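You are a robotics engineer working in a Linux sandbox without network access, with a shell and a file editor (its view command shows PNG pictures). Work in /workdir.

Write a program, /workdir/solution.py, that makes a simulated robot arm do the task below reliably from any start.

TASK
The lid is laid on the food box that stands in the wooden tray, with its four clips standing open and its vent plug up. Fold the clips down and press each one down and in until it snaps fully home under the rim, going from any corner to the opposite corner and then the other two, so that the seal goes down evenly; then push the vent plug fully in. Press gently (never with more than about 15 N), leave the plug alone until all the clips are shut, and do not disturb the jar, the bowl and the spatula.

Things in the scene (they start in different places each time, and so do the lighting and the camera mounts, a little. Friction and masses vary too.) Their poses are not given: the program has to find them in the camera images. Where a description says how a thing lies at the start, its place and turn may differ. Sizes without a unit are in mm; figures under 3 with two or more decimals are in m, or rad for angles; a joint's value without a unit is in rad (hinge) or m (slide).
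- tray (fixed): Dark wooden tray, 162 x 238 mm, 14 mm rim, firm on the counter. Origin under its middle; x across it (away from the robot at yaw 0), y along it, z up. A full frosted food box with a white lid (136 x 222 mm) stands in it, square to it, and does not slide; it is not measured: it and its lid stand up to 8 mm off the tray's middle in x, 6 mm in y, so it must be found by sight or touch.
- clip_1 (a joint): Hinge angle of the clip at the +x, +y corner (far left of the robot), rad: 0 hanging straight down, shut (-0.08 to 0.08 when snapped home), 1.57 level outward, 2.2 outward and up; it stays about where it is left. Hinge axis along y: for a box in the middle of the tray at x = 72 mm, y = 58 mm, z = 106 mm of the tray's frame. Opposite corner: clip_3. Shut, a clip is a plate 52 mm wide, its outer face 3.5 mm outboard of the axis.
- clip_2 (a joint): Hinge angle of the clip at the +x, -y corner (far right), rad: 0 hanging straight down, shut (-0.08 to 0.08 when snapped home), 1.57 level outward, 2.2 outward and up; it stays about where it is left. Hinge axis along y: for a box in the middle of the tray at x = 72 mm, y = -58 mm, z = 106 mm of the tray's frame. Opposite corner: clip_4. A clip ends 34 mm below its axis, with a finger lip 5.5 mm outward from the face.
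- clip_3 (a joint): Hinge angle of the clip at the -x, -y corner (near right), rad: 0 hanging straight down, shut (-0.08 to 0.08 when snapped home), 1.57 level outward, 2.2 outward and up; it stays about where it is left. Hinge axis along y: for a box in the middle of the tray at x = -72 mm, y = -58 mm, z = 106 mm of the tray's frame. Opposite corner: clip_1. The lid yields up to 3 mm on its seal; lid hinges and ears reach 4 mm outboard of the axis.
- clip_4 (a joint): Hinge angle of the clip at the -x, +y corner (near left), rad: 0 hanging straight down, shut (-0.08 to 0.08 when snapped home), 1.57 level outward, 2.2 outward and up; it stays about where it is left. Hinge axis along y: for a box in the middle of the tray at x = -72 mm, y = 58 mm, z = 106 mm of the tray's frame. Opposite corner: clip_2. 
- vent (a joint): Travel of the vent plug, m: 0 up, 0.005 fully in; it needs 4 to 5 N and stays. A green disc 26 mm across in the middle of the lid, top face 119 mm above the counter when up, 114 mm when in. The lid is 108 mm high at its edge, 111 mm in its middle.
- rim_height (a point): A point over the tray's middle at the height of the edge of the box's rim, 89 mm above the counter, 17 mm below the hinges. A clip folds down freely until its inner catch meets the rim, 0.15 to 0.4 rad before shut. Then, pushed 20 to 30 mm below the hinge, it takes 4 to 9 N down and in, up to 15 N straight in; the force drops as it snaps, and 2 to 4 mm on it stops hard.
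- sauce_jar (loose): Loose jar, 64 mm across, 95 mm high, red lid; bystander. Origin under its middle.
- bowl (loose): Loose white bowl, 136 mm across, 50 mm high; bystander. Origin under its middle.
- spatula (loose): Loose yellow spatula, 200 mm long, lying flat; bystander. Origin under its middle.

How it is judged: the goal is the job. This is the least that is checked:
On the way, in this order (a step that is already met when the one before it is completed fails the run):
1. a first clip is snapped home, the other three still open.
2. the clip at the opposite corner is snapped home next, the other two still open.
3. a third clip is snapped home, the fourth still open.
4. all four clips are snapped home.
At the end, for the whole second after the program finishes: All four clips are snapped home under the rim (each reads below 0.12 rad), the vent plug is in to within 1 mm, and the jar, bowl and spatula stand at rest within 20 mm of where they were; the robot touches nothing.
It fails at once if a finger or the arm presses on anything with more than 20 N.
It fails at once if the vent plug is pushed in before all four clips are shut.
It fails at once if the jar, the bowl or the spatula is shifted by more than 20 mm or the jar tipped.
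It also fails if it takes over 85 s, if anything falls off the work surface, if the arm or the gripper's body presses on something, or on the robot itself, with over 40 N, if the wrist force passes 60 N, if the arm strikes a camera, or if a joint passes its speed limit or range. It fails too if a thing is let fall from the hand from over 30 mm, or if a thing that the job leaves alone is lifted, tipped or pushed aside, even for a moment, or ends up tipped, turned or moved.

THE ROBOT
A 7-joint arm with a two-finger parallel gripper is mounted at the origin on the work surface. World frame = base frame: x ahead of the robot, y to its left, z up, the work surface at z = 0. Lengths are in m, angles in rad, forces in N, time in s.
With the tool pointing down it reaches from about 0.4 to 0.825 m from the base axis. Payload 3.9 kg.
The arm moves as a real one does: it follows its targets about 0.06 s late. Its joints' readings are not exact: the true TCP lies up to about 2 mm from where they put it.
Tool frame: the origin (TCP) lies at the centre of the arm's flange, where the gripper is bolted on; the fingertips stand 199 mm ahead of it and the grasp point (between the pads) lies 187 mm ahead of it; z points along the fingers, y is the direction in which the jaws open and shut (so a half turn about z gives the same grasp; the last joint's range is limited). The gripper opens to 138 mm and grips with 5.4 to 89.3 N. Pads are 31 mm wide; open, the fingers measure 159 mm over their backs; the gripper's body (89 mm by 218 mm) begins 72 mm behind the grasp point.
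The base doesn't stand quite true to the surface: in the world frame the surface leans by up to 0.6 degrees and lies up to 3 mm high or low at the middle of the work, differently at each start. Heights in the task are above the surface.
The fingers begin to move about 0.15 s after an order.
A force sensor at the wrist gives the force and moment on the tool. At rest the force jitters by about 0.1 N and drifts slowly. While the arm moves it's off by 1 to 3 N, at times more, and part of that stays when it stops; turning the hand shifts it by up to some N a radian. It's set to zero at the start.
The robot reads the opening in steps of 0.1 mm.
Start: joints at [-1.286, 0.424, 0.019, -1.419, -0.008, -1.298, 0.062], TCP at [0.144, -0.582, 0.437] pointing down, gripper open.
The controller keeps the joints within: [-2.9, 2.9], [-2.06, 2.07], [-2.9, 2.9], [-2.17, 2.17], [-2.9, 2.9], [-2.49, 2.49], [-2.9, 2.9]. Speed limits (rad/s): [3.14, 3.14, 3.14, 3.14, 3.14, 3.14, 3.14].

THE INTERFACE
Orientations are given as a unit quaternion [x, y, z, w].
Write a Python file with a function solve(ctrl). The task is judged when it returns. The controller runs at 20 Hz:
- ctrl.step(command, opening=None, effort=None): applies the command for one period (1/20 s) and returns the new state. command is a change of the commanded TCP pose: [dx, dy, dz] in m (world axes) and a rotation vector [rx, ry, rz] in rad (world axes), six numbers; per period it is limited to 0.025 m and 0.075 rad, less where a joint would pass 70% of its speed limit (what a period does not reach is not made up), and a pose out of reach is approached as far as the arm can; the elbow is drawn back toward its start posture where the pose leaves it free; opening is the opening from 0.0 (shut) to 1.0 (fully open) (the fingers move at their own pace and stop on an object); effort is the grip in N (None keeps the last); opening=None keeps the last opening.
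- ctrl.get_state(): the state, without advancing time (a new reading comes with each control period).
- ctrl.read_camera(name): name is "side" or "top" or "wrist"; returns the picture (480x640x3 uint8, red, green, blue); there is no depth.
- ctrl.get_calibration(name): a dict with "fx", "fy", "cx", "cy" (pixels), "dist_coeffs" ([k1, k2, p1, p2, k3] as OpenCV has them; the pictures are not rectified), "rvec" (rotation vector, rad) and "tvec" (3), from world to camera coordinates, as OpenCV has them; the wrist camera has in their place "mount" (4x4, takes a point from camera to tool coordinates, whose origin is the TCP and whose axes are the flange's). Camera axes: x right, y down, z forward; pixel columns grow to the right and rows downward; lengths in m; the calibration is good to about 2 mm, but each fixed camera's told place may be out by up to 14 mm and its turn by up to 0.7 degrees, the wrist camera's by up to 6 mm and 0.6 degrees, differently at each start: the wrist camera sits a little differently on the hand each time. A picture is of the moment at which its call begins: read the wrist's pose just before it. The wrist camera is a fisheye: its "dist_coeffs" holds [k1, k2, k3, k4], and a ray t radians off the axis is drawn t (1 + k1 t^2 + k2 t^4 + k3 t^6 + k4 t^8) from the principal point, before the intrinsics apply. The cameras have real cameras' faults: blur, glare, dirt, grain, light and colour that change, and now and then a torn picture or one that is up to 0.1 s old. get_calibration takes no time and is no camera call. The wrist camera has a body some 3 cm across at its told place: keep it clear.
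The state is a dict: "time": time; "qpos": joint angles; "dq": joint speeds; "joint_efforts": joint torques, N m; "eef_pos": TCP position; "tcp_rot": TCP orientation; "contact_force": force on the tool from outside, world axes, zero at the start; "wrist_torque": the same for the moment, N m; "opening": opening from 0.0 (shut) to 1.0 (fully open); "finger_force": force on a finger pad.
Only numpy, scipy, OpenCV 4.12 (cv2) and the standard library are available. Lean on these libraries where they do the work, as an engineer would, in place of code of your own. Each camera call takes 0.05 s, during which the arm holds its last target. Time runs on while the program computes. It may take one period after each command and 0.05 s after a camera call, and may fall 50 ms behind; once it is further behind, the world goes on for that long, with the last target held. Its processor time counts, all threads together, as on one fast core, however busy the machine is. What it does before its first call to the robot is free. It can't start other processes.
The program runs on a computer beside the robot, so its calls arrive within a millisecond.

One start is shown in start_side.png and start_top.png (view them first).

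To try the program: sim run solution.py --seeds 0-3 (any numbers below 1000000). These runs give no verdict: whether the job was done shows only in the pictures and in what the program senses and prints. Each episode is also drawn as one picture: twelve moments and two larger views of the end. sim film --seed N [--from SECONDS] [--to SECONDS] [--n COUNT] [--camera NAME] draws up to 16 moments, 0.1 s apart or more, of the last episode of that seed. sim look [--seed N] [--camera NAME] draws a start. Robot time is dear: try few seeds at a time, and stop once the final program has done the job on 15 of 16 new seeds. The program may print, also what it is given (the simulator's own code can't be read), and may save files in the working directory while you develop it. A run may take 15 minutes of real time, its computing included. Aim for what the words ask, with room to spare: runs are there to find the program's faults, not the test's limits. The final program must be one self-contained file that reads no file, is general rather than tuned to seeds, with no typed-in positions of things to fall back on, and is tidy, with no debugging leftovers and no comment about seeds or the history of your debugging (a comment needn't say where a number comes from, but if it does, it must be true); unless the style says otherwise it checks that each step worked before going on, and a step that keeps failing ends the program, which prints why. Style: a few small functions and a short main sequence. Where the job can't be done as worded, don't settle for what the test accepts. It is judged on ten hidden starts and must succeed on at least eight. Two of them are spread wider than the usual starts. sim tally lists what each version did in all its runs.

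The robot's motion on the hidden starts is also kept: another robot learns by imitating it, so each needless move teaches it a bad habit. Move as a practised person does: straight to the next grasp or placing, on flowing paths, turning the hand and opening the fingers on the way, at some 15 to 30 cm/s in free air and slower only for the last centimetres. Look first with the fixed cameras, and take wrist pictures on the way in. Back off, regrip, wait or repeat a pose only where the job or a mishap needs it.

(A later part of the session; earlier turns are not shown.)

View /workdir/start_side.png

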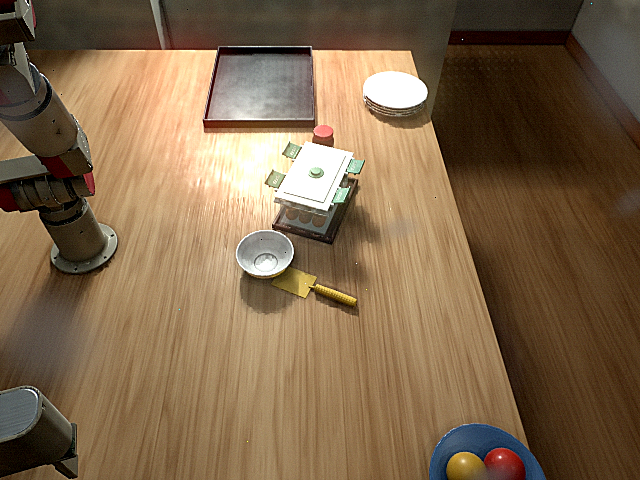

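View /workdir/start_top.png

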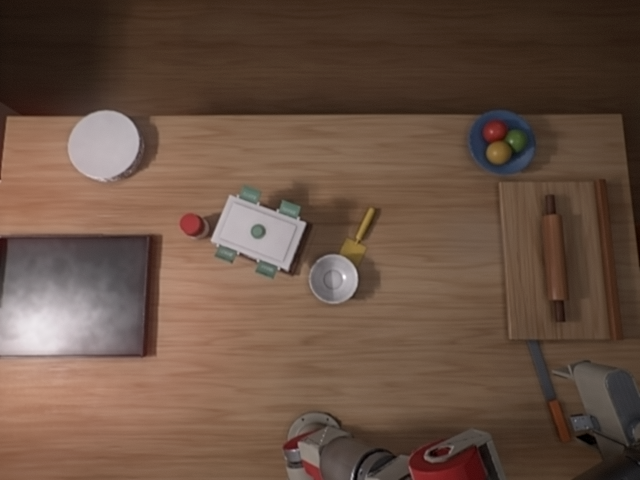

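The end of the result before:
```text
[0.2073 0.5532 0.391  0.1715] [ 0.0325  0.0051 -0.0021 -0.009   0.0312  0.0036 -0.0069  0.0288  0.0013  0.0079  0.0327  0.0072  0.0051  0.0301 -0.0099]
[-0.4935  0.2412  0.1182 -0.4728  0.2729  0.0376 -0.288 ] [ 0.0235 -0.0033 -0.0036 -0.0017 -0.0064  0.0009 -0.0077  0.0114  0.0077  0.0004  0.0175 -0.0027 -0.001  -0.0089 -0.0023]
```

```bash
cd /workdir; cat > ex2.py <<'E'
import numpy as np, cv2, pickle, time
from scipy.spatial.transform import Rotation as R
E
sed -n '/^def coarse/,/return P\[i\]/p' ex1.py >> ex2.py; cat >> ex2.py <<'E'
def solve(ctrl):
    log=[];S=[]
    top=ctrl.read_camera('top');cal=ctrl.get_calibration('top')
    c,yaw=coarse(top,cal); print(c,yaw)
    s=ctrl.get_state()
    cur=[s['eef_pos'].copy(),R.from_quat(s['tcp_rot'])]
    B=R.from_euler('z',yaw)
    def snap(names=('wrist',)):
        s=ctrl.get_state(); log.append(dict(s=s,**{n:ctrl.read_camera(n) for n in names}))
    def go(tip,tilt,T,shots):
        r=B*R.from_euler('y',tilt)*R.from_euler('x',np.pi)
        p=np.r_[c,0]+B.apply(tip)-r.apply([0,0,.199])
        p0,r0=cur; dv=(r*r0.inv()).as_rotvec(); n=int(T*20); a0=0
        for k in range(1,n+1):
            u=k/n;a=u*u*(3-2*u)
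            s=ctrl.step(np.r_[(p-p0)*(a-a0),dv*(a-a0)],1 if k<25 else 0);a0=a
            S.append(dict(s,cmd=p0+(p-p0)*a))
            if k in shots: snap()
        cur[:]=p,r
        for k in range(6): s=ctrl.step(np.zeros(6));S.append(dict(s,cmd=p))
        print(np.round(s['eef_pos']-p,4),np.round(s['qpos'],2),np.round(s['contact_force'],2))
    snap()
    go([-.10,-.058,.175],-.15,3.5,(10,20,48,54,60,65));snap()
    pickle.dump(dict(log=log,S=S,c=c,yaw=yaw,top=top,cal={n:ctrl.get_calibration(n) for n in('top','side','wrist')}),open('d/e2_%d_%d.pkl'%(c[0]*1000,c[1]*1000),'wb'))
E
sim run ex2.py --seeds 1-8
python3 -c "
import pickle,cv2,glob,numpy as np
O=[pickle.load(open(f,'rb'))['log'] for f in sorted(glob.glob('d/e2*'))]
cv2.imwrite('A.png',np.vstack([np.hstack([o[i]['wrist'][100:350,80:560] for i in (2,4,5,7)]) for o in O])[...,::-1])"
```

View /workdir/A.png

```text
seed 1: ran (5.55 s)
  peaks (forces smoothed over 0.04 s; joint_speed as a share of its limit): {'wrist_N': 8.29, 'joint_speed': 0.38}
  printed:
    [0.55601529 0.04037499] -0.6932528247706102
    [-0.0001 -0.0015  0.0038] [ 0.04  0.1   0.29 -2.05 -0.21 -0.93  1.13] [0.24 0.53 0.09]
seed 2: ran (5.55 s)
  peaks (forces smoothed over 0.04 s; joint_speed as a share of its limit): {'wrist_N': 6.4, 'joint_speed': 0.27}
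  printed:
    [ 0.60731215 -0.061765  ] -0.2322090476736916
    [-0.0056 -0.0029  0.0038] [-0.29  0.17  0.21 -1.95 -0.08 -0.87  0.19] [-0.2   0.17  0.2 ]
seed 3: ran (5.55 s)
  peaks (forces smoothed over 0.04 s; joint_speed as a share of its limit): {'wrist_N': 6.5, 'joint_speed': 0.35}
  printed:
    [ 0.61429269 -0.00187106] -0.09289981179304758
    [-0.0056 -0.0031  0.0037] [-0.24  0.18  0.24 -1.94 -0.08 -0.88  0.14] [-0.03  0.09 -0.18]
seed 4: ran (5.55 s)
  peaks (forces smoothed over 0.04 s; joint_speed as a share of its limit): {'wrist_N': 4.03, 'joint_speed': 0.18}
  printed:
    [ 0.51857411 -0.10221833] 0.3893520076517139
    [-0.0012  0.0007  0.0085] [-0.6   0.17  0.22 -1.92  0.09 -0.94 -0.84] [ 0.8  -0.59 -1.12]
seed 5: ran (5.55 s)
  peaks (forces smoothed over 0.04 s; joint_speed as a share of its limit): {'wrist_N': 7.2, 'joint_speed': 0.32}
  printed:
    [0.50311177 0.01939196] 0.06930295749389415
    [-0.0066 -0.0004  0.0087] [-0.23 -0.02  0.19 -2.14  0.02 -0.86 -0.12] [-0.31 -0.93 -1.64]
seed 6: ran (5.55 s)
  peaks (forces smoothed over 0.04 s; joint_speed as a share of its limit): {'wrist_N': 6.07, 'joint_speed': 0.22}
  printed:
    [ 0.54097291 -0.03524336] -0.10927485913836349
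    [-0.0005 -0.0017  0.0036] [-0.31  0.06  0.21 -2.07 -0.03 -0.85  0.03] [-0.47  0.02 -0.14]
seed 7: ran (5.55 s)
  peaks (forces smoothed over 0.04 s; joint_speed as a share of its limit): {'wrist_N': 8.09, 'joint_speed': 0.28}
  printed:
    [0.60440108 0.08062686] -0.13248635683989415
    [-0.0061 -0.001   0.0091] [-0.08  0.14  0.29 -1.97 -0.13 -0.88  0.42] [-0.77  0.04 -1.16]
seed 8: ran (5.55 s)
  peaks (forces smoothed over 0.04 s; joint_speed as a share of its limit): {'wrist_N': 6.85, 'joint_speed': 0.28}
  printed:
    [0.59053122 0.07595319] 0.21519821157752372
    [-0.0006 -0.0052  0.0038] [-0.2   0.17  0.27 -1.94 -0.04 -0.88 -0.12] [ 0.83  0.19 -0.03]
seed 1 drawn, picture: /workdir/pics/film_17_1.png
seed 2 drawn, picture: /workdir/pics/film_17_2.png
seed 3 drawn, picture: /workdir/pics/film_17_3.png
seed 4 drawn, picture: /workdir/pics/film_17_4.png
seed 5 drawn, picture: /workdir/pics/film_17_5.png
seed 6 drawn, picture: /workdir/pics/film_17_6.png
seed 7 drawn, picture: /workdir/pics/film_17_7.png
seed 8 drawn, picture: /workdir/pics/film_17_8.png
8 run
```

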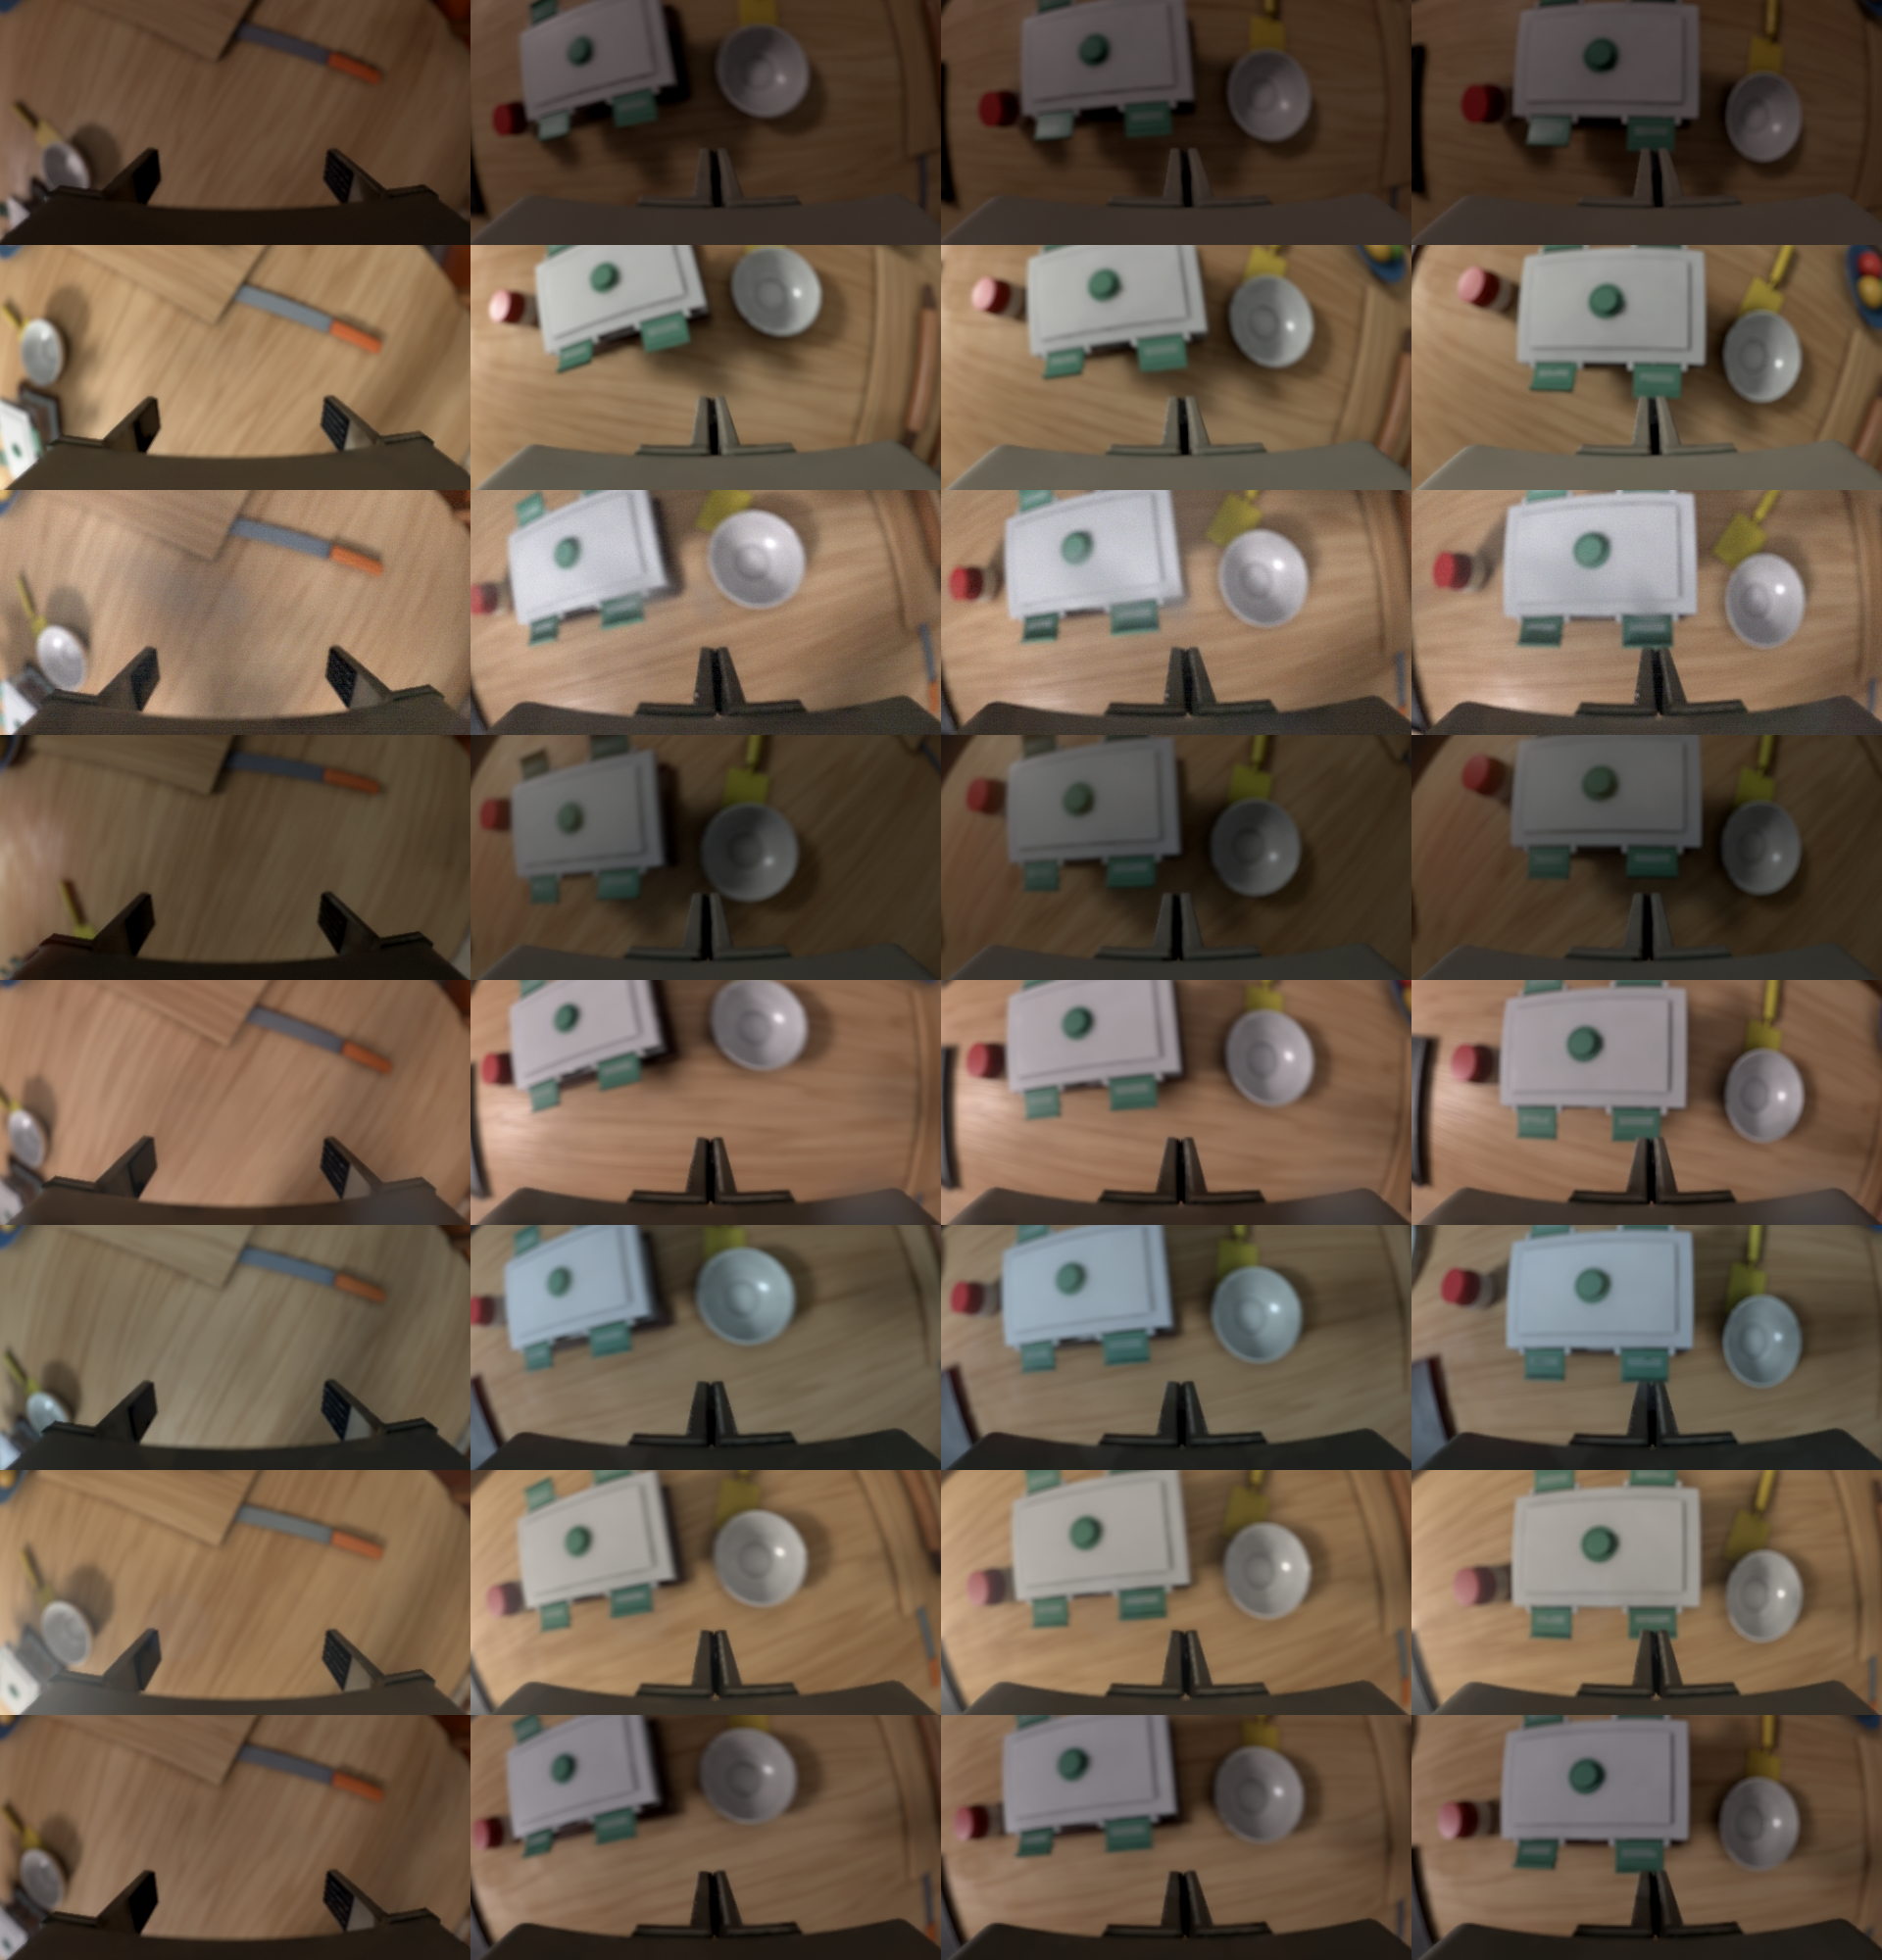

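```bash
cd /workdir; cat > kin.py <<'E'
import pickle,glob,numpy as np
from scipy.spatial.transform import Rotation as R
from scipy.optimize import least_squares
np.set_printoptions(precision=4,suppress=True,linewidth=150)
E=[pickle.load(open(f,'rb')) for f in sorted(glob.glob('d/e2*'))]
S=[l['s'] for l in pickle.load(open('d/e1.pkl','rb'))['log']]+[s for e in E for s in e['S'][::4]]
Q=np.array([s['qpos'] for s in S]);X=np.array([s['eef_pos'] for s in S])
def frames(q):
    r=R.identity();o=[np.eye(3)]
    for a,sg,v in zip('zyzyzyz',(1,1,1,-1,1,-1,1),q):
        r=r*R.from_euler(a,sg*v);o.append(r.as_matrix())
    return o
A=np.vstack([np.hstack(frames(q)) for q in Q])
p=np.linalg.lstsq(A,X.ravel(),rcond=1e-6)[0];print(p.reshape(-1,3),np.abs(A@p-X.ravel()).max())
print([(R.from_matrix(frames(s['qpos'])[-1]).inv()*R.from_quat(s['tcp_rot'])).as_rotvec() for s in S[:4]])
for s in E[0]['S'][::2]: print('%.2f'%s['time'],s['eef_pos'],s['eef_pos']-s['cmd'],s['contact_force'],round(s['opening'],2))
for e in E: print(e['S'][0]['eef_pos'],e['S'][-1]['eef_pos']-e['S'][-1]['cmd']+e['log'][0]['s']['eef_pos'])
E
python3 kin.py
```

```text
[[-0.     -0.      0.1169]
 [ 0.      0.0328  0.117 ]
 [-0.      0.0328  0.2509]
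 [ 0.     -0.0285  0.2509]
 [-0.     -0.0285  0.2031]
 [ 0.     -0.0207  0.2031]
 [ 0.     -0.0207  0.0721]
 [-0.      0.      0.0721]] 7.355227538141662e-16
[array([-0.    , -0.    , -3.1416]), array([-0.    , -0.    ,  3.1416]), array([ 0.    , -0.    ,  3.1416]), array([-0.    ,  0.    ,  3.1416])]
0.15 [ 0.1507 -0.5812  0.4283] [-0.0001 -0.0002  0.0003] [ 0.3083 -0.2907  0.3618] 1.0
0.25 [ 0.1508 -0.5812  0.4271] [-0.0011 -0.0027 -0.0006] [ 0.2577 -0.4548 -3.5047] 1.0
0.35 [ 0.1499 -0.5787  0.4304] [-0.004  -0.0052  0.0031] [-0.0866 -0.4775 -1.0896] 1.0
0.45 [ 0.1488 -0.5728  0.4322] [-0.0081 -0.0064  0.0057] [-0.1367 -0.5143 -1.3152] 1.0
0.55 [ 0.1481 -0.5649  0.4333] [-0.0129 -0.0078  0.0078] [-0.1845 -0.7898 -1.5508] 1.0
0.70 [ 0.1552 -0.551   0.4342] [-0.0104 -0.0051  0.0098] [-0.3447 -1.1346 -1.2045] 1.0
0.80 [ 0.1614 -0.541   0.4327] [-0.0098 -0.0081  0.0097] [-0.1538  0.1825 -2.5383] 1.0
0.90 [ 0.1667 -0.5261  0.4316] [-0.0108 -0.0078  0.0101] [ 0.1814 -0.1057 -2.3294] 1.0
1.00 [ 0.173  -0.511   0.4302] [-0.0113 -0.0088  0.0105] [-1.0003  0.1758 -0.6431] 1.0
1.10 [ 0.1801 -0.4941  0.4286] [-0.0117 -0.0094  0.0107] [-0.8742 -0.6379 -0.3924] 1.0
1.25 [ 0.1933 -0.4724  0.4272] [-0.0063 -0.0064  0.0113] [3.9671 1.422  0.9835] 1.0
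1.35 [ 0.1943 -0.4588  0.4247] [-0.0137 -0.0125  0.0108] [-0.119  -0.7729 -2.1506] 1.0
1.45 [ 0.1967 -0.4398  0.4228] [-0.0201 -0.0141  0.0111] [-1.92   -1.9467 -1.5882] 1.0
1.55 [ 0.2082 -0.4183  0.4206] [-0.0177 -0.014   0.0112] [ 0.1577 -0.3319 -2.2862] 1.0
1.65 [ 0.2212 -0.3954  0.4184] [-0.014  -0.0131  0.0113] [ 0.1659  0.5616 -1.8485] 0.88
1.75 [ 0.2337 -0.3714  0.4162] [-0.0111 -0.0114  0.0114] [-0.7168 -1.0501 -0.1836] 0.69
1.85 [ 0.2439 -0.3484  0.4139] [-0.0106 -0.0111  0.0116] [ 0.1611 -1.0903 -2.335 ] 0.49
1.95 [ 0.2529 -0.3259  0.4116] [-0.0113 -0.0115  0.0116] [-0.5441 -0.7771 -1.2618] 0.3
2.05 [ 0.2627 -0.3028  0.4092] [-0.0111 -0.0112  0.0117] [ 1.0608 -0.7645 -0.9711] 0.1
2.15 [ 0.2725 -0.2798  0.4069] [-0.0111 -0.011   0.0118] [-0.2801  0.1715 -0.6352] 0.01
2.25 [ 0.2819 -0.2572  0.4045] [-0.0111 -0.0108  0.0118] [-1.1135 -0.7594 -1.3176] 0.0
2.35 [ 0.2912 -0.235   0.4022] [-0.0112 -0.0106  0.0118] [-1.2566 -0.3507 -1.5858] 0.0
2.45 [ 0.3003 -0.2133  0.4   ] [-0.0112 -0.0102  0.0118] [-0.4575 -1.48   -1.0452] 0.0
2.55 [ 0.3091 -0.1923  0.3978] [-0.0111 -0.0098  0.0118] [ 0.0973 -0.9149 -1.722 ] 0.0
2.70 [ 0.3185 -0.1703  0.3956] [-0.0102 -0.0076  0.0117] [-0.864  -3.5418 -0.6686] 0.0
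2.80 [ 0.3203 -0.1619  0.3932] [-0.0163 -0.0178  0.0113] [-1.7321 -2.5736 -2.0831] 0.0
2.90 [ 0.3315 -0.1385  0.3913] [-0.0125 -0.0119  0.0112] [ 0.7487 -2.6876 -2.0379] 0.0
3.05 [ 0.341  -0.117   0.3902] [-0.0099 -0.0066  0.0118] [-0.3984 -2.3421 -1.4411] 0.0
3.15 [ 0.3429 -0.1114  0.3894] [-0.0142 -0.0155  0.0125] [-1.6783 -4.374  -1.5033] 0.0
3.25 [ 0.3517 -0.0908  0.3882] [-0.0109 -0.0079  0.0127] [ 0.5617 -0.119  -0.0219] 0.0
3.40 [ 0.3576 -0.0763  0.3865] [-0.0098 -0.0046  0.0122] [-1.136  -1.9533 -1.3316] 0.0
3.50 [ 0.3597 -0.0733  0.3843] [-0.0116 -0.0109  0.011 ] [-0.8226 -1.6089 -2.2915] 0.0
3.60 [ 0.3636 -0.0649  0.3821] [-0.0108 -0.0096  0.0095] [-0.8413 -0.0579 -1.9951] 0.0
3.75 [ 0.369  -0.048   0.3802] [-0.0075  0.0023  0.0081] [ 2.0009  3.3201 -2.1297] 0.0
3.85 [ 0.3697 -0.0449  0.3788] [-0.0079  0.0029  0.007 ] [-0.1459 -0.4767 -2.5983] 0.0
3.95 [ 0.3706 -0.0452  0.3793] [-0.0071  0.0023  0.0076] [-0.219  -0.6961 -1.5275] 0.0
4.05 [ 0.3709 -0.0467  0.3799] [-0.0068  0.0008  0.0082] [ 0.0075 -1.1071 -1.4366] 0.0
4.15 [ 0.3711 -0.0476  0.3803] [-0.0066 -0.0001  0.0086] [-0.3099 -0.9972 -1.7416] 0.0
[ 0.1507 -0.5812  0.4283] [ 0.144  -0.5818  0.4368]
[ 0.1449 -0.5827  0.4283] [ 0.1437 -0.5823  0.4366]
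[ 0.1446 -0.5808  0.4335] [ 0.1441 -0.5825  0.4371]
[ 0.1444 -0.5809  0.4336] [ 0.1443 -0.5824  0.4373]
[ 0.1447 -0.5808  0.4335] [ 0.144  -0.586   0.4372]
[ 0.1501 -0.5812  0.4282] [ 0.1442 -0.5825  0.4373]
[ 0.1501 -0.5789  0.4335] [ 0.1444 -0.5818  0.4372]
[ 0.1499 -0.5797  0.4336] [ 0.1442 -0.5828  0.4372]
```

```bash
cd /workdir; cat > vis.py <<'E'
import cv2
import numpy as np
from scipy.ndimage import map_coordinates
from scipy.optimize import least_squares
from scipy.spatial.transform import Rotation as R

TIP, HALF_PAD, HALF_GAP = 0.199, 0.0155, 0.069
LID = np.array([0.068, 0.111, 0.108])
HINGE = np.array([0.072, 0.058, 0.106])
PLUG_UP, PLUG_IN = 0.119, 0.114

def intrinsics(cal):
    return np.array([[cal["fx"], 0, cal["cx"]], [0, cal["fy"], cal["cy"]], [0, 0, 1]])

def frame(rot, pos):
    T = np.eye(4)
    T[:3, :3], T[:3, 3] = rot.as_matrix(), pos
    return T

def box_frame(pose):
    return frame(R.from_rotvec([0, 0, pose[3]]), pose[:3])

def fisheye(cal, T, points):
    p = points @ T[:3, :3].T + T[:3, 3]
    return cv2.fisheye.distortPoints((p[:, :2] / p[:, 2:])[None], intrinsics(cal), cal["dist_coeffs"])[0]

def outline(segments):
    """(start, end, count, outward) -> points, tangent, outward"""
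    rows = [(p, np.subtract(b, a) / np.linalg.norm(np.subtract(b, a)), out)
            for a, b, n, out in segments for p in np.linspace(a, b, n)]
    return [np.array(column, float) for column in zip(*rows)]

def fit_outline(gray, project, model, guess, spread, reaches):
    points, along, outward = model
    gray = cv2.GaussianBlur(gray.astype(np.float32), (0, 0), 1.0)
    x = np.zeros(len(guess))
    for reach in reaches:
        at = guess + x * spread
        uv = project(at, points)
        normal = (project(at, points + 1e-3 * along) - uv) @ [[0, 1], [-1, 0]]
        normal *= np.sign(np.sum(normal * (project(at, points + 1e-3 * outward) - uv), 1))[:, None]
        normal /= np.linalg.norm(normal, axis=1)[:, None]
        s = np.arange(-reach, reach + 0.1, 0.25)
        line = uv[:, None] + s[:, None] * normal[:, None]
        read = lambda p: map_coordinates(gray, [p[..., 1], p[..., 0]], order=1, mode="nearest")
        fall = read(line - normal[:, None]) - read(line + normal[:, None])
        peak = np.maximum(fall - 0.8 * fall.max(1, keepdims=True), 0) + 1e-9
        peak *= np.abs(s - s[fall.argmax(1), None]) < 2.5
        edge = uv + (peak @ s / peak.sum(1))[:, None] * normal
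        miss = lambda x: np.r_[np.sum((project(guess + x * spread, points) - edge) * normal, 1), 0.7 * x]
        x = least_squares(miss, x, loss="soft_l1", f_scale=0.5, xtol=1e-2, ftol=1e-3).x
    return guess + x * spread, miss(x)[:len(points)], edge

def finger_model(t=0.0085,t2=.0105):
    seg=[]
    for s in (-1,1):
        w,g=HALF_PAD,HALF_GAP
        seg+=[((w,s*(g+.002),TIP),(w,s*(g+.005),TIP),4,(-1,0,-1)),
              ((w-.005,s*g,TIP),(-w+.005,s*g,TIP),8,(0,s,-1)),
              ((-w,s*g,TIP-.005),(-w,s*g,TIP-.028),8,(1,s,0)),
              ((w,s*(g+t),TIP-.005),(w,s*(g+t2),TIP-.05),8,(-1,-s,0))]
    return outline(seg)

def lid_model():
    x,y,z=LID; seg=[]
    for s in(-1,1):
        seg+=[((-x+.008,s*y,z),(x-.008,s*y,z),16,(0,s,0)),((s*x,-.017,z),(s*x,.017,z),8,(s,0,0))]
        seg+=[((s*x,e*.098,z),(s*x,e*.106,z),3,(s,0,0)) for e in(-1,1)]
    return outline(seg)
def nudge(p): return frame(R.from_rotvec(p[3:]),p[:3])
E
cat > t.py <<'E'
from vis import *
import pickle,glob,time
np.set_printoptions(precision=1,suppress=True,linewidth=190)
E=[pickle.load(open(f,'rb')) for f in sorted(glob.glob('d/e2*'))]
ims=[];MS=[]
for e in E:
    cal=e['cal']['wrist']
    for l in e['log'][:3]:
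        t=time.time()
        pr=lambda p,P:fisheye(cal,np.linalg.inv(cal['mount']@nudge(p)),P)
        p,m,edge=fit_outline(l['wrist'][...,0],pr,finger_model(),np.zeros(6),np.r_[[.003]*3,[.005]*3],(12,6,3))
        print(p*1000,np.mean(abs(m)<1),'%.3f'%(time.time()-t),m.reshape(2,-1)[:,[1,5,9,13,18,21,26]].ravel())
    MS.append(m)
    im=cv2.resize((255*(l['wrist'][240:340,170:470]/255.)**.6).astype(np.uint8),None,fx=3,fy=3,interpolation=cv2.INTER_CUBIC)
    for u,c in((edge,(255,0,0)),(pr(p,finger_model()[0]),(0,255,0))):
        for q in u: cv2.circle(im,tuple(((q-[170,240]+.5)*3).astype(int)),1,c,-1)
    ims.append(im);print()
print(np.mean(MS,0).reshape(2,-1))
cv2.imwrite('A.png',np.hstack([np.vstack(ims[:4]),np.vstack(ims[4:])])[...,::-1])
E
python3 t.py
```

View /workdir/A.png

```text
[-1.3  2.5  1.8 -1.1 -1.9 -3.4] 0.6785714285714286 0.048 [-0.9  0.4  0.1 -1.8 -1.8  0.  -0.2 -0.8  0.2  0.2 -2.3 -2.4 -0.1 -0.3]
[-1.3  2.5  1.8 -1.  -1.9 -3.4] 0.6785714285714286 0.052 [-0.9  0.4  0.2 -1.7 -1.6  0.  -0.1 -0.9  0.2  0.2 -2.3 -2.4 -0.1 -0.3]
[-1.4  2.5  1.9 -1.6 -1.8 -2.8] 0.6785714285714286 0.053 [-0.9  0.4  0.1 -1.8 -1.7 -0.  -0.2 -0.9  0.3  0.2 -2.2 -2.3 -0.1 -0.4]

[-0.2  0.2 -0.8 -0.3 -0.   5.2] 0.6964285714285714 0.045 [-0.8  0.2  0.2 -1.6 -1.8 -0.1 -0.2 -0.5  0.2  0.4 -2.2 -2.5 -0.1 -0.3]
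[-0.1  0.1 -1.  -0.6 -0.1  4.9] 0.6964285714285714 0.035 [-0.9  0.2  0.2 -1.6 -1.8 -0.1 -0.3 -0.6  0.2  0.3 -2.3 -2.6 -0.1 -0.4]
[-0.2  0.3 -0.9 -0.2  0.1  4.7] 0.6785714285714286 0.042 [-1.   0.1  0.4 -1.5 -1.8 -0.  -0.1 -0.7  0.2  0.3 -2.2 -2.5 -0.1 -0.3]

[-1.8 -3.3  7.1  0.7 -1.1  2.1] 0.6785714285714286 0.056 [-1.4  0.2  0.2 -1.2 -1.5 -0.1 -0.3 -0.5  0.   0.2 -2.2 -2.3 -0.3 -0.1]
[-1.7 -3.3  7.1  0.5 -1.3  3. ] 0.6785714285714286 0.047 [-1.3  0.1  0.2 -1.3 -1.4 -0.1 -0.3 -0.4  0.1  0.1 -2.2 -2.3 -0.2 -0.1]
[-1.8 -3.2  6.9  0.7 -0.8  2.4] 0.6785714285714286 0.047 [-0.9  0.1  0.3 -1.3 -1.4 -0.2 -0.4 -0.8  0.2  0.2 -2.2 -2.4 -0.3 -0.2]

[ 3.7 -4.3  3.1  0.6  0.7  2.8] 0.6607142857142857 0.044 [-1.2  0.2  0.3 -1.3 -1.5 -0.2 -0.3 -0.9  0.   0.3 -2.  -2.1 -0.1 -0.2]
[ 3.7 -4.3  3.1  0.5  0.6  2.7] 0.6607142857142857 0.051 [-1.1  0.3  0.1 -1.5 -1.5 -0.1 -0.2 -0.8 -0.   0.3 -2.  -2.2 -0.1 -0.3]
[ 3.8 -4.4  3.3  0.2  0.7  3.5] 0.6607142857142857 0.048 [-1.1  0.2  0.1 -1.6 -1.7 -0.1 -0.1 -0.5 -0.   0.3 -2.  -2.2 -0.1 -0.3]

[ 1.6 -3.5  3.8  1.1 -1.8 -6.6] 0.6785714285714286 0.047 [-0.9  0.2  0.3 -1.4 -1.5 -0.1  0.2 -0.9 -0.   0.2 -2.  -2.  -0.1 -0.4]
[ 1.7 -3.5  3.8  1.1 -2.  -6.6] 0.6785714285714286 0.037 [-0.8  0.3  0.3 -1.4 -1.6 -0.3  0.2 -0.7 -0.   0.2 -2.1 -2.2 -0.1 -0.5]
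[ 1.7 -3.4  3.7  1.3 -2.  -6.3] 0.6785714285714286 0.043 [-1.   0.3  0.2 -1.4 -1.6 -0.3  0.1 -0.8  0.1  0.2 -2.2 -2.2 -0.1 -0.5]

[ 1.2 -2.5  4.4  0.9 -0.2  3.2] 0.6607142857142857 0.036 [-1.   0.2  0.1 -1.5 -1.7 -0.2 -0.2 -0.5  0.5  0.1 -2.1 -2.2 -0.2 -0.4]
[ 1.3 -2.4  4.3  0.7 -0.4  3.2] 0.6785714285714286 0.038 [-1.2  0.2  0.1 -1.5 -1.6  0.  -0.1 -0.4  0.5  0.  -2.1 -2.2 -0.2 -0.3]
[ 1.3 -2.4  4.3  1.  -0.3  4. ] 0.6607142857142857 0.039 [-1.2  0.2  0.1 -1.5 -1.6 -0.2 -0.1 -0.4  0.6  0.1 -2.3 -2.3 -0.2 -0.3]

[-0.9 -5.8  1.   0.6 -3.2 -5.4] 0.6607142857142857 0.050 [-1.   0.3  0.3 -1.4 -1.4  0.1 -0.1 -0.7  0.1  0.2 -2.  -2.1 -0.1 -0.4]
[-0.9 -5.7  0.9  0.6 -3.2 -5.9] 0.6785714285714286 0.050 [-1.   0.3  0.3 -1.3 -1.3  0.1 -0.  -0.7  0.1  0.2 -2.  -2.2 -0.1 -0.4]
[-0.9 -5.7  0.9  0.6 -3.1 -6. ] 0.6785714285714286 0.048 [-1.1  0.3  0.4 -1.3 -1.2  0.1 -0.1 -0.7  0.1  0.2 -2.1 -2.2 -0.1 -0.4]

[-0.1 -2.3  5.7  0.6  0.2  2.7] 0.6785714285714286 0.047 [-0.9  0.3  0.1 -1.7 -1.6  0.  -0.3 -0.9  0.3  0.2 -2.1 -2.5 -0.1 -0.2]
[-0.  -2.3  5.6  0.2 -0.3  2.4] 0.6607142857142857 0.045 [-1.   0.3  0.1 -1.7 -1.6  0.  -0.3 -0.7  0.2  0.2 -2.2 -2.6 -0.1 -0.3]
[-0.  -2.3  5.7  0.1 -0.1  2.6] 0.6785714285714286 0.047 [-0.9  0.3  0.2 -1.7 -1.5 -0.  -0.3 -0.7  0.3  0.2 -2.2 -2.5 -0.2 -0.2]

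[[-1.4 -1.  -0.6 -0.4  0.2  0.2  0.2  0.2  0.3  0.2  0.2  0.2 -1.5 -1.5 -1.5 -1.5 -1.5 -1.5 -1.6 -1.6 -0.1 -0.1 -0.1 -0.1 -0.1 -0.1 -0.2 -0.2]
 [-1.1 -0.7 -0.2 -0.   0.2  0.2  0.1  0.1  0.   0.2  0.1  0.2 -2.1 -2.2 -2.2 -2.2 -2.3 -2.3 -2.3 -2.4 -0.1 -0.1 -0.2 -0.2 -0.2 -0.2 -0.3 -0.3]]
```

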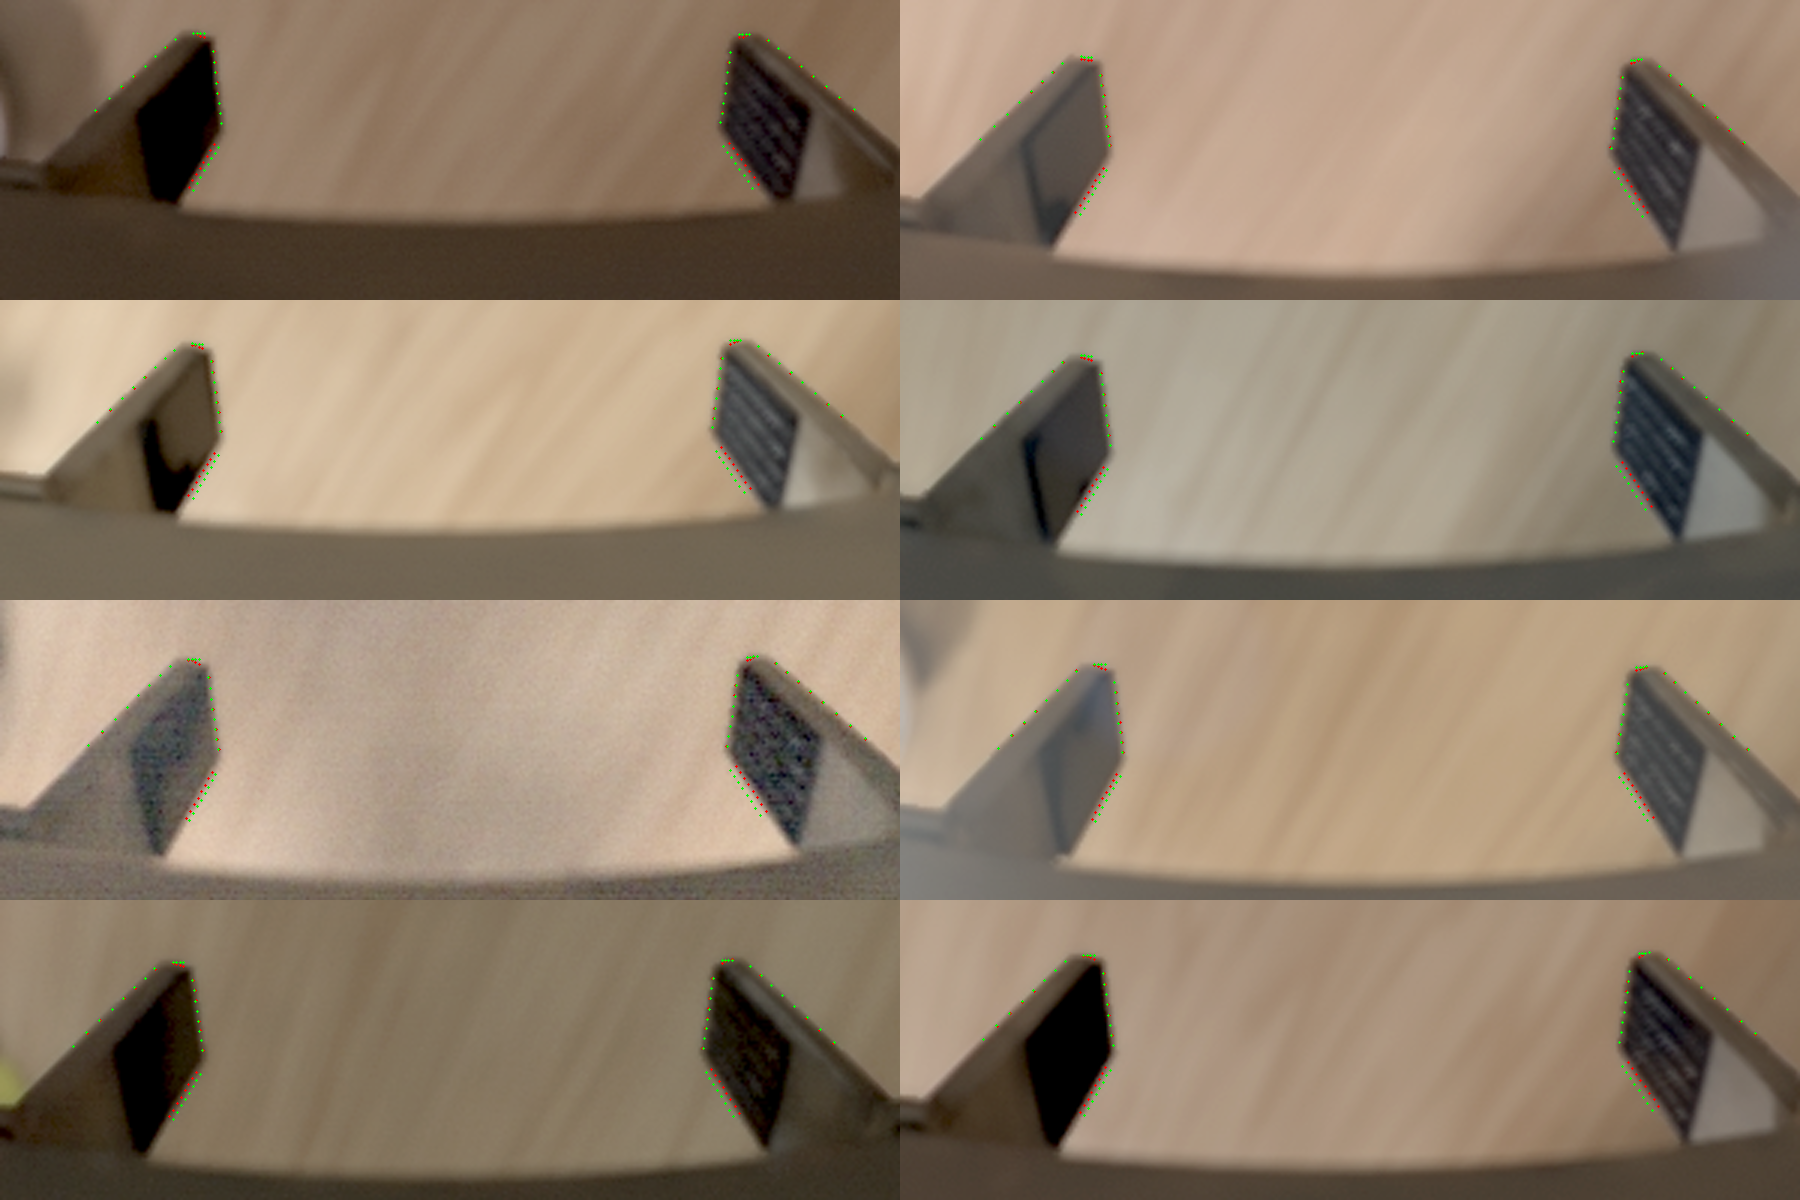

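```bash
cd /workdir; cat > t2.py <<'E'
from vis import *
import vis,pickle,glob,time
np.set_printoptions(precision=1,suppress=True,linewidth=190)
E=[pickle.load(open(f,'rb')) for f in sorted(glob.glob('d/e2*'))]
def model(g,w,t,t2):
    seg=[]
    for s in (-1,1):
        seg+=[((w,s*(g+.003),TIP),(w,s*(g+.005),TIP),3,(-1,0,-1)),
              ((w-.005,s*g,TIP),(-w+.005,s*g,TIP),8,(0,s,-1)),
              ((-w,s*g,TIP-.005),(-w,s*g,TIP-.028),8,(1,s,0)),
              ((w,s*t,TIP-.005),(w,s*t2,TIP-.05),8,(-1,-s,0))]
    return outline(seg)
for geo in [(.069,.0145,.078,.080),(.070,.0145,.079,.081),(.070,.014,.079,.0815),(.0705,.0145,.079,.081)]:
  MS=[];PS=[];mounts=[]
  for e in E:
    cal=e['cal']['wrist']
    pr=lambda p,P:fisheye(cal,np.linalg.inv(cal['mount']@nudge(p)),P)
    p,m,edge=fit_outline(e['log'][0]['wrist'][...,0],pr,model(*geo),np.zeros(6),np.r_[[.003]*3,[.005]*3],(12,6,3))
    MS.append(m);PS.append(p*1e3);mounts.append(cal['mount']@nudge(p))
  print(geo,np.mean(PS,0),np.std(PS,0));print(np.mean(MS,0).reshape(2,-1))
  if geo==(.070,.0145,.079,.081): M=mounts; print(np.array(PS))
ims=[]
for e,mount in zip(E,M):
    cal=e['cal']['wrist']; pose=np.r_[e['c'],0,e['yaw']];print()
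    for l in e['log'][:2:-1]:
        s=l['s'];T=np.linalg.inv(frame(R.from_quat(s['tcp_rot']),s['eef_pos'])@mount)
        pr=lambda p,P:fisheye(cal,T@box_frame(p),P)
        t=time.time()
        p,m,edge=fit_outline(l['wrist'][...,2],pr,lid_model(),pose,np.array([.02,.02,.01,.05]),(24,8,3))
        print((p-np.r_[e['c'],0,e['yaw']])*1000,np.mean(abs(m)<1).round(2),m.std().round(2),'%.3f'%(time.time()-t))
        if l is e['log'][-1]:
            pose=p
            im=cv2.resize((255*(l['wrist'][80:280,150:400]/255.)**.6).astype(np.uint8),None,fx=2,fy=2,interpolation=cv2.INTER_CUBIC)
            for u,c in((edge,(255,0,0)),(pr(p,np.r_[lid_model()[0],[[0,0,.119]],[[a*.072,b*.058+c*.026,.106] for a in(-1,1) for b in(-1,1) for c in(-1,1)]]),(0,0,255))):
                for q in u: cv2.circle(im,tuple(((q-[150,80]+.5)*2).astype(int)),1,c,-1)
            ims.append(im)
cv2.imwrite('A.png',np.vstack([np.hstack(ims[:4]),np.hstack(ims[4:])])[...,::-1])
E
python3 t2.py
```

View /workdir/A.png

```text
(0.069, 0.0145, 0.078, 0.08) [ 0.2 -1.9  3.2 -1.  -0.7  0.7] [1.7 2.4 2.4 1.  1.2 4.3]
[[-0.8 -0.4 -0.1  0.1  0.1  0.1  0.1  0.1  0.1  0.   0.1 -0.4 -0.4 -0.4 -0.4 -0.4 -0.4 -0.4 -0.4 -0.1 -0.1 -0.1 -0.1 -0.1 -0.1 -0.1 -0.1]
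 [-0.6 -0.1  0.2  0.2  0.1  0.1 -0.   0.1  0.   0.1 -0.  -0.8 -0.8 -0.8 -0.9 -0.9 -0.9 -0.9 -1.  -0.3 -0.2 -0.3 -0.3 -0.3 -0.3 -0.4 -0.4]]
(0.07, 0.0145, 0.079, 0.081) [ 0.1 -2.   0.5 -0.1 -0.7  0.8] [1.8 2.4 2.4 1.  1.2 4.3]
[[-0.8 -0.4 -0.1  0.1  0.1  0.1  0.1  0.1  0.1  0.   0.1 -0.1 -0.1 -0.1 -0.1 -0.1 -0.2 -0.2 -0.1  0.1  0.1  0.1  0.   0.   0.1  0.   0. ]
 [-0.6 -0.1  0.1  0.2  0.1  0.1 -0.   0.1  0.   0.2 -0.  -0.5 -0.5 -0.5 -0.5 -0.5 -0.5 -0.5 -0.6 -0.2 -0.2 -0.2 -0.2 -0.3 -0.3 -0.3 -0.3]]
[[-1.6  2.9 -0.9 -2.1 -1.3 -3. ]
 [-0.3  0.6 -3.6 -1.3  0.2  5.9]
 [-2.  -2.8  4.4  0.7 -0.8  3.3]
 [ 3.7 -3.9  0.3  0.5  0.8  3.7]
 [ 1.6 -3.1  1.   0.8 -1.9 -5.9]
 [ 1.2 -2.1  1.6  0.6 -0.2  4. ]
 [-1.1 -5.4 -1.9  0.2 -2.8 -4.8]
 [-0.3 -1.9  2.9 -0.   0.6  3.3]]
(0.07, 0.014, 0.079, 0.0815) [ 0.1 -1.9  0.3 -0.5 -0.5  0.9] [1.8 2.4 2.4 1.1 1.2 4.4]
[[-0.5 -0.1  0.2 -0.  -0.  -0.  -0.  -0.  -0.  -0.1 -0.   0.3  0.3  0.3  0.3  0.3  0.3  0.3  0.3  0.4  0.4  0.3  0.3  0.2  0.2  0.1  0. ]
 [-0.3  0.2  0.5  0.1  0.   0.1 -0.1  0.1 -0.1  0.1 -0.1  0.   0.   0.  -0.  -0.  -0.  -0.  -0.   0.2  0.2  0.1  0.  -0.1 -0.2 -0.3 -0.3]]
(0.0705, 0.0145, 0.079, 0.081) [ 0.1 -1.5 -0.8  2.5 -0.7  0.9] [1.8 2.4 2.4 1.2 1.3 4.3]
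[[-0.9 -0.5 -0.3  0.1  0.1  0.1  0.1  0.1  0.1  0.   0.1  0.1  0.1  0.1  0.1  0.1  0.1  0.2  0.2  0.3  0.3  0.3  0.3  0.3  0.3  0.2  0.2]
 [-0.7 -0.3 -0.   0.2  0.1  0.2  0.   0.2  0.   0.2  0.  -0.2 -0.2 -0.2 -0.2 -0.2 -0.2 -0.2 -0.2  0.   0.1  0.   0.  -0.1 -0.1 -0.1 -0.2]]

[  1.5  -1.7   0.2 -26.8] 1.0 0.27 0.037
[  1.8  -1.1   0.2 -24.9] 1.0 0.33 0.031
[  2.   -1.2   1.  -23.8] 0.95 0.44 0.031
[  2.3  -2.6   2.3 -23.3] 0.87 0.6 0.036
[  3.   -3.5   3.  -22.3] 1.0 0.39 0.040

[ 11.   -4.7   3.6 -23.9] 1.0 0.26 0.045
[ 11.   -4.6   3.3 -23.1] 1.0 0.3 0.027
[ 11.5  -4.1   3.9 -22.7] 1.0 0.37 0.030
[ 11.8  -4.6   3.7 -20.9] 0.98 0.39 0.033
[ 12.   -5.2   4.5 -17.9] 0.87 0.55 0.037

[ 3.3  2.3  2.9 -1. ] 1.0 0.28 0.029
[3.4 2.6 2.9 1.4] 0.98 0.26 0.037
[3.8 2.6 3.6 5.9] 0.97 0.37 0.037
[3.8 1.2 4.9 7.8] 0.88 0.51 0.041
[4.2 1.  5.5 3.6] 0.98 0.39 0.043

[ 10.3 -20.6  -0.3 -12.5] 1.0 0.25 0.052
[ 10.9 -19.7  -0.7 -10. ] 0.98 0.43 0.041
[ 11.  -20.1  -0.2  -9.4] 0.9 0.53 0.041
[ 11.4 -20.6   0.1  -8.5] 0.85 0.69 0.038
[ 12.9 -21.3   0.3 -12.9] 0.95 0.46 0.038

[ -0.3   5.3  -0.6 -22.7] 1.0 0.29 0.038
[  0.    5.9  -0.2 -20.1] 1.0 0.37 0.035
[ -0.3   5.5   0.4 -19.1] 0.87 0.59 0.032
[ -0.1   4.4   1.  -14.2] 0.78 0.76 0.035
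[  0.2   4.7   1.1 -13.1] 1.0 0.39 0.039

[  1.7  -0.4   2.5 -26.4] 0.95 0.34 0.040
[  2.    0.    2.8 -23.7] 0.95 0.54 0.024
[  2.   -0.5   3.2 -20.3] 0.93 0.64 0.030
[  2.   -1.4   3.8 -19.1] 0.97 0.49 0.031
[  2.3  -2.2   4.2 -22.3] 0.98 0.35 0.032

[-11.8  -3.6  -0.5  -7.4] 1.0 0.19 0.039
[-11.2  -3.5  -0.6  -5. ] 1.0 0.27 0.033
[-11.3  -3.6  -0.1  -4.6] 1.0 0.35 0.025
[-11.9  -5.2   1.9  -6.1] 0.97 0.49 0.018
[-11.2  -5.1   1.5  -5.8] 1.0 0.27 0.018

[ -1.2   6.   -0.6 -24.1] 1.0 0.21 0.023
[ -1.1   6.4  -0.1 -20.4] 0.95 0.41 0.026
[ -1.    5.6   0.4 -18.7] 0.9 0.5 0.022
[ -1.1   4.4   1.8 -17.2] 0.93 0.49 0.027
[ -0.6   3.6   2.8 -17.6] 1.0 0.37 0.031
```

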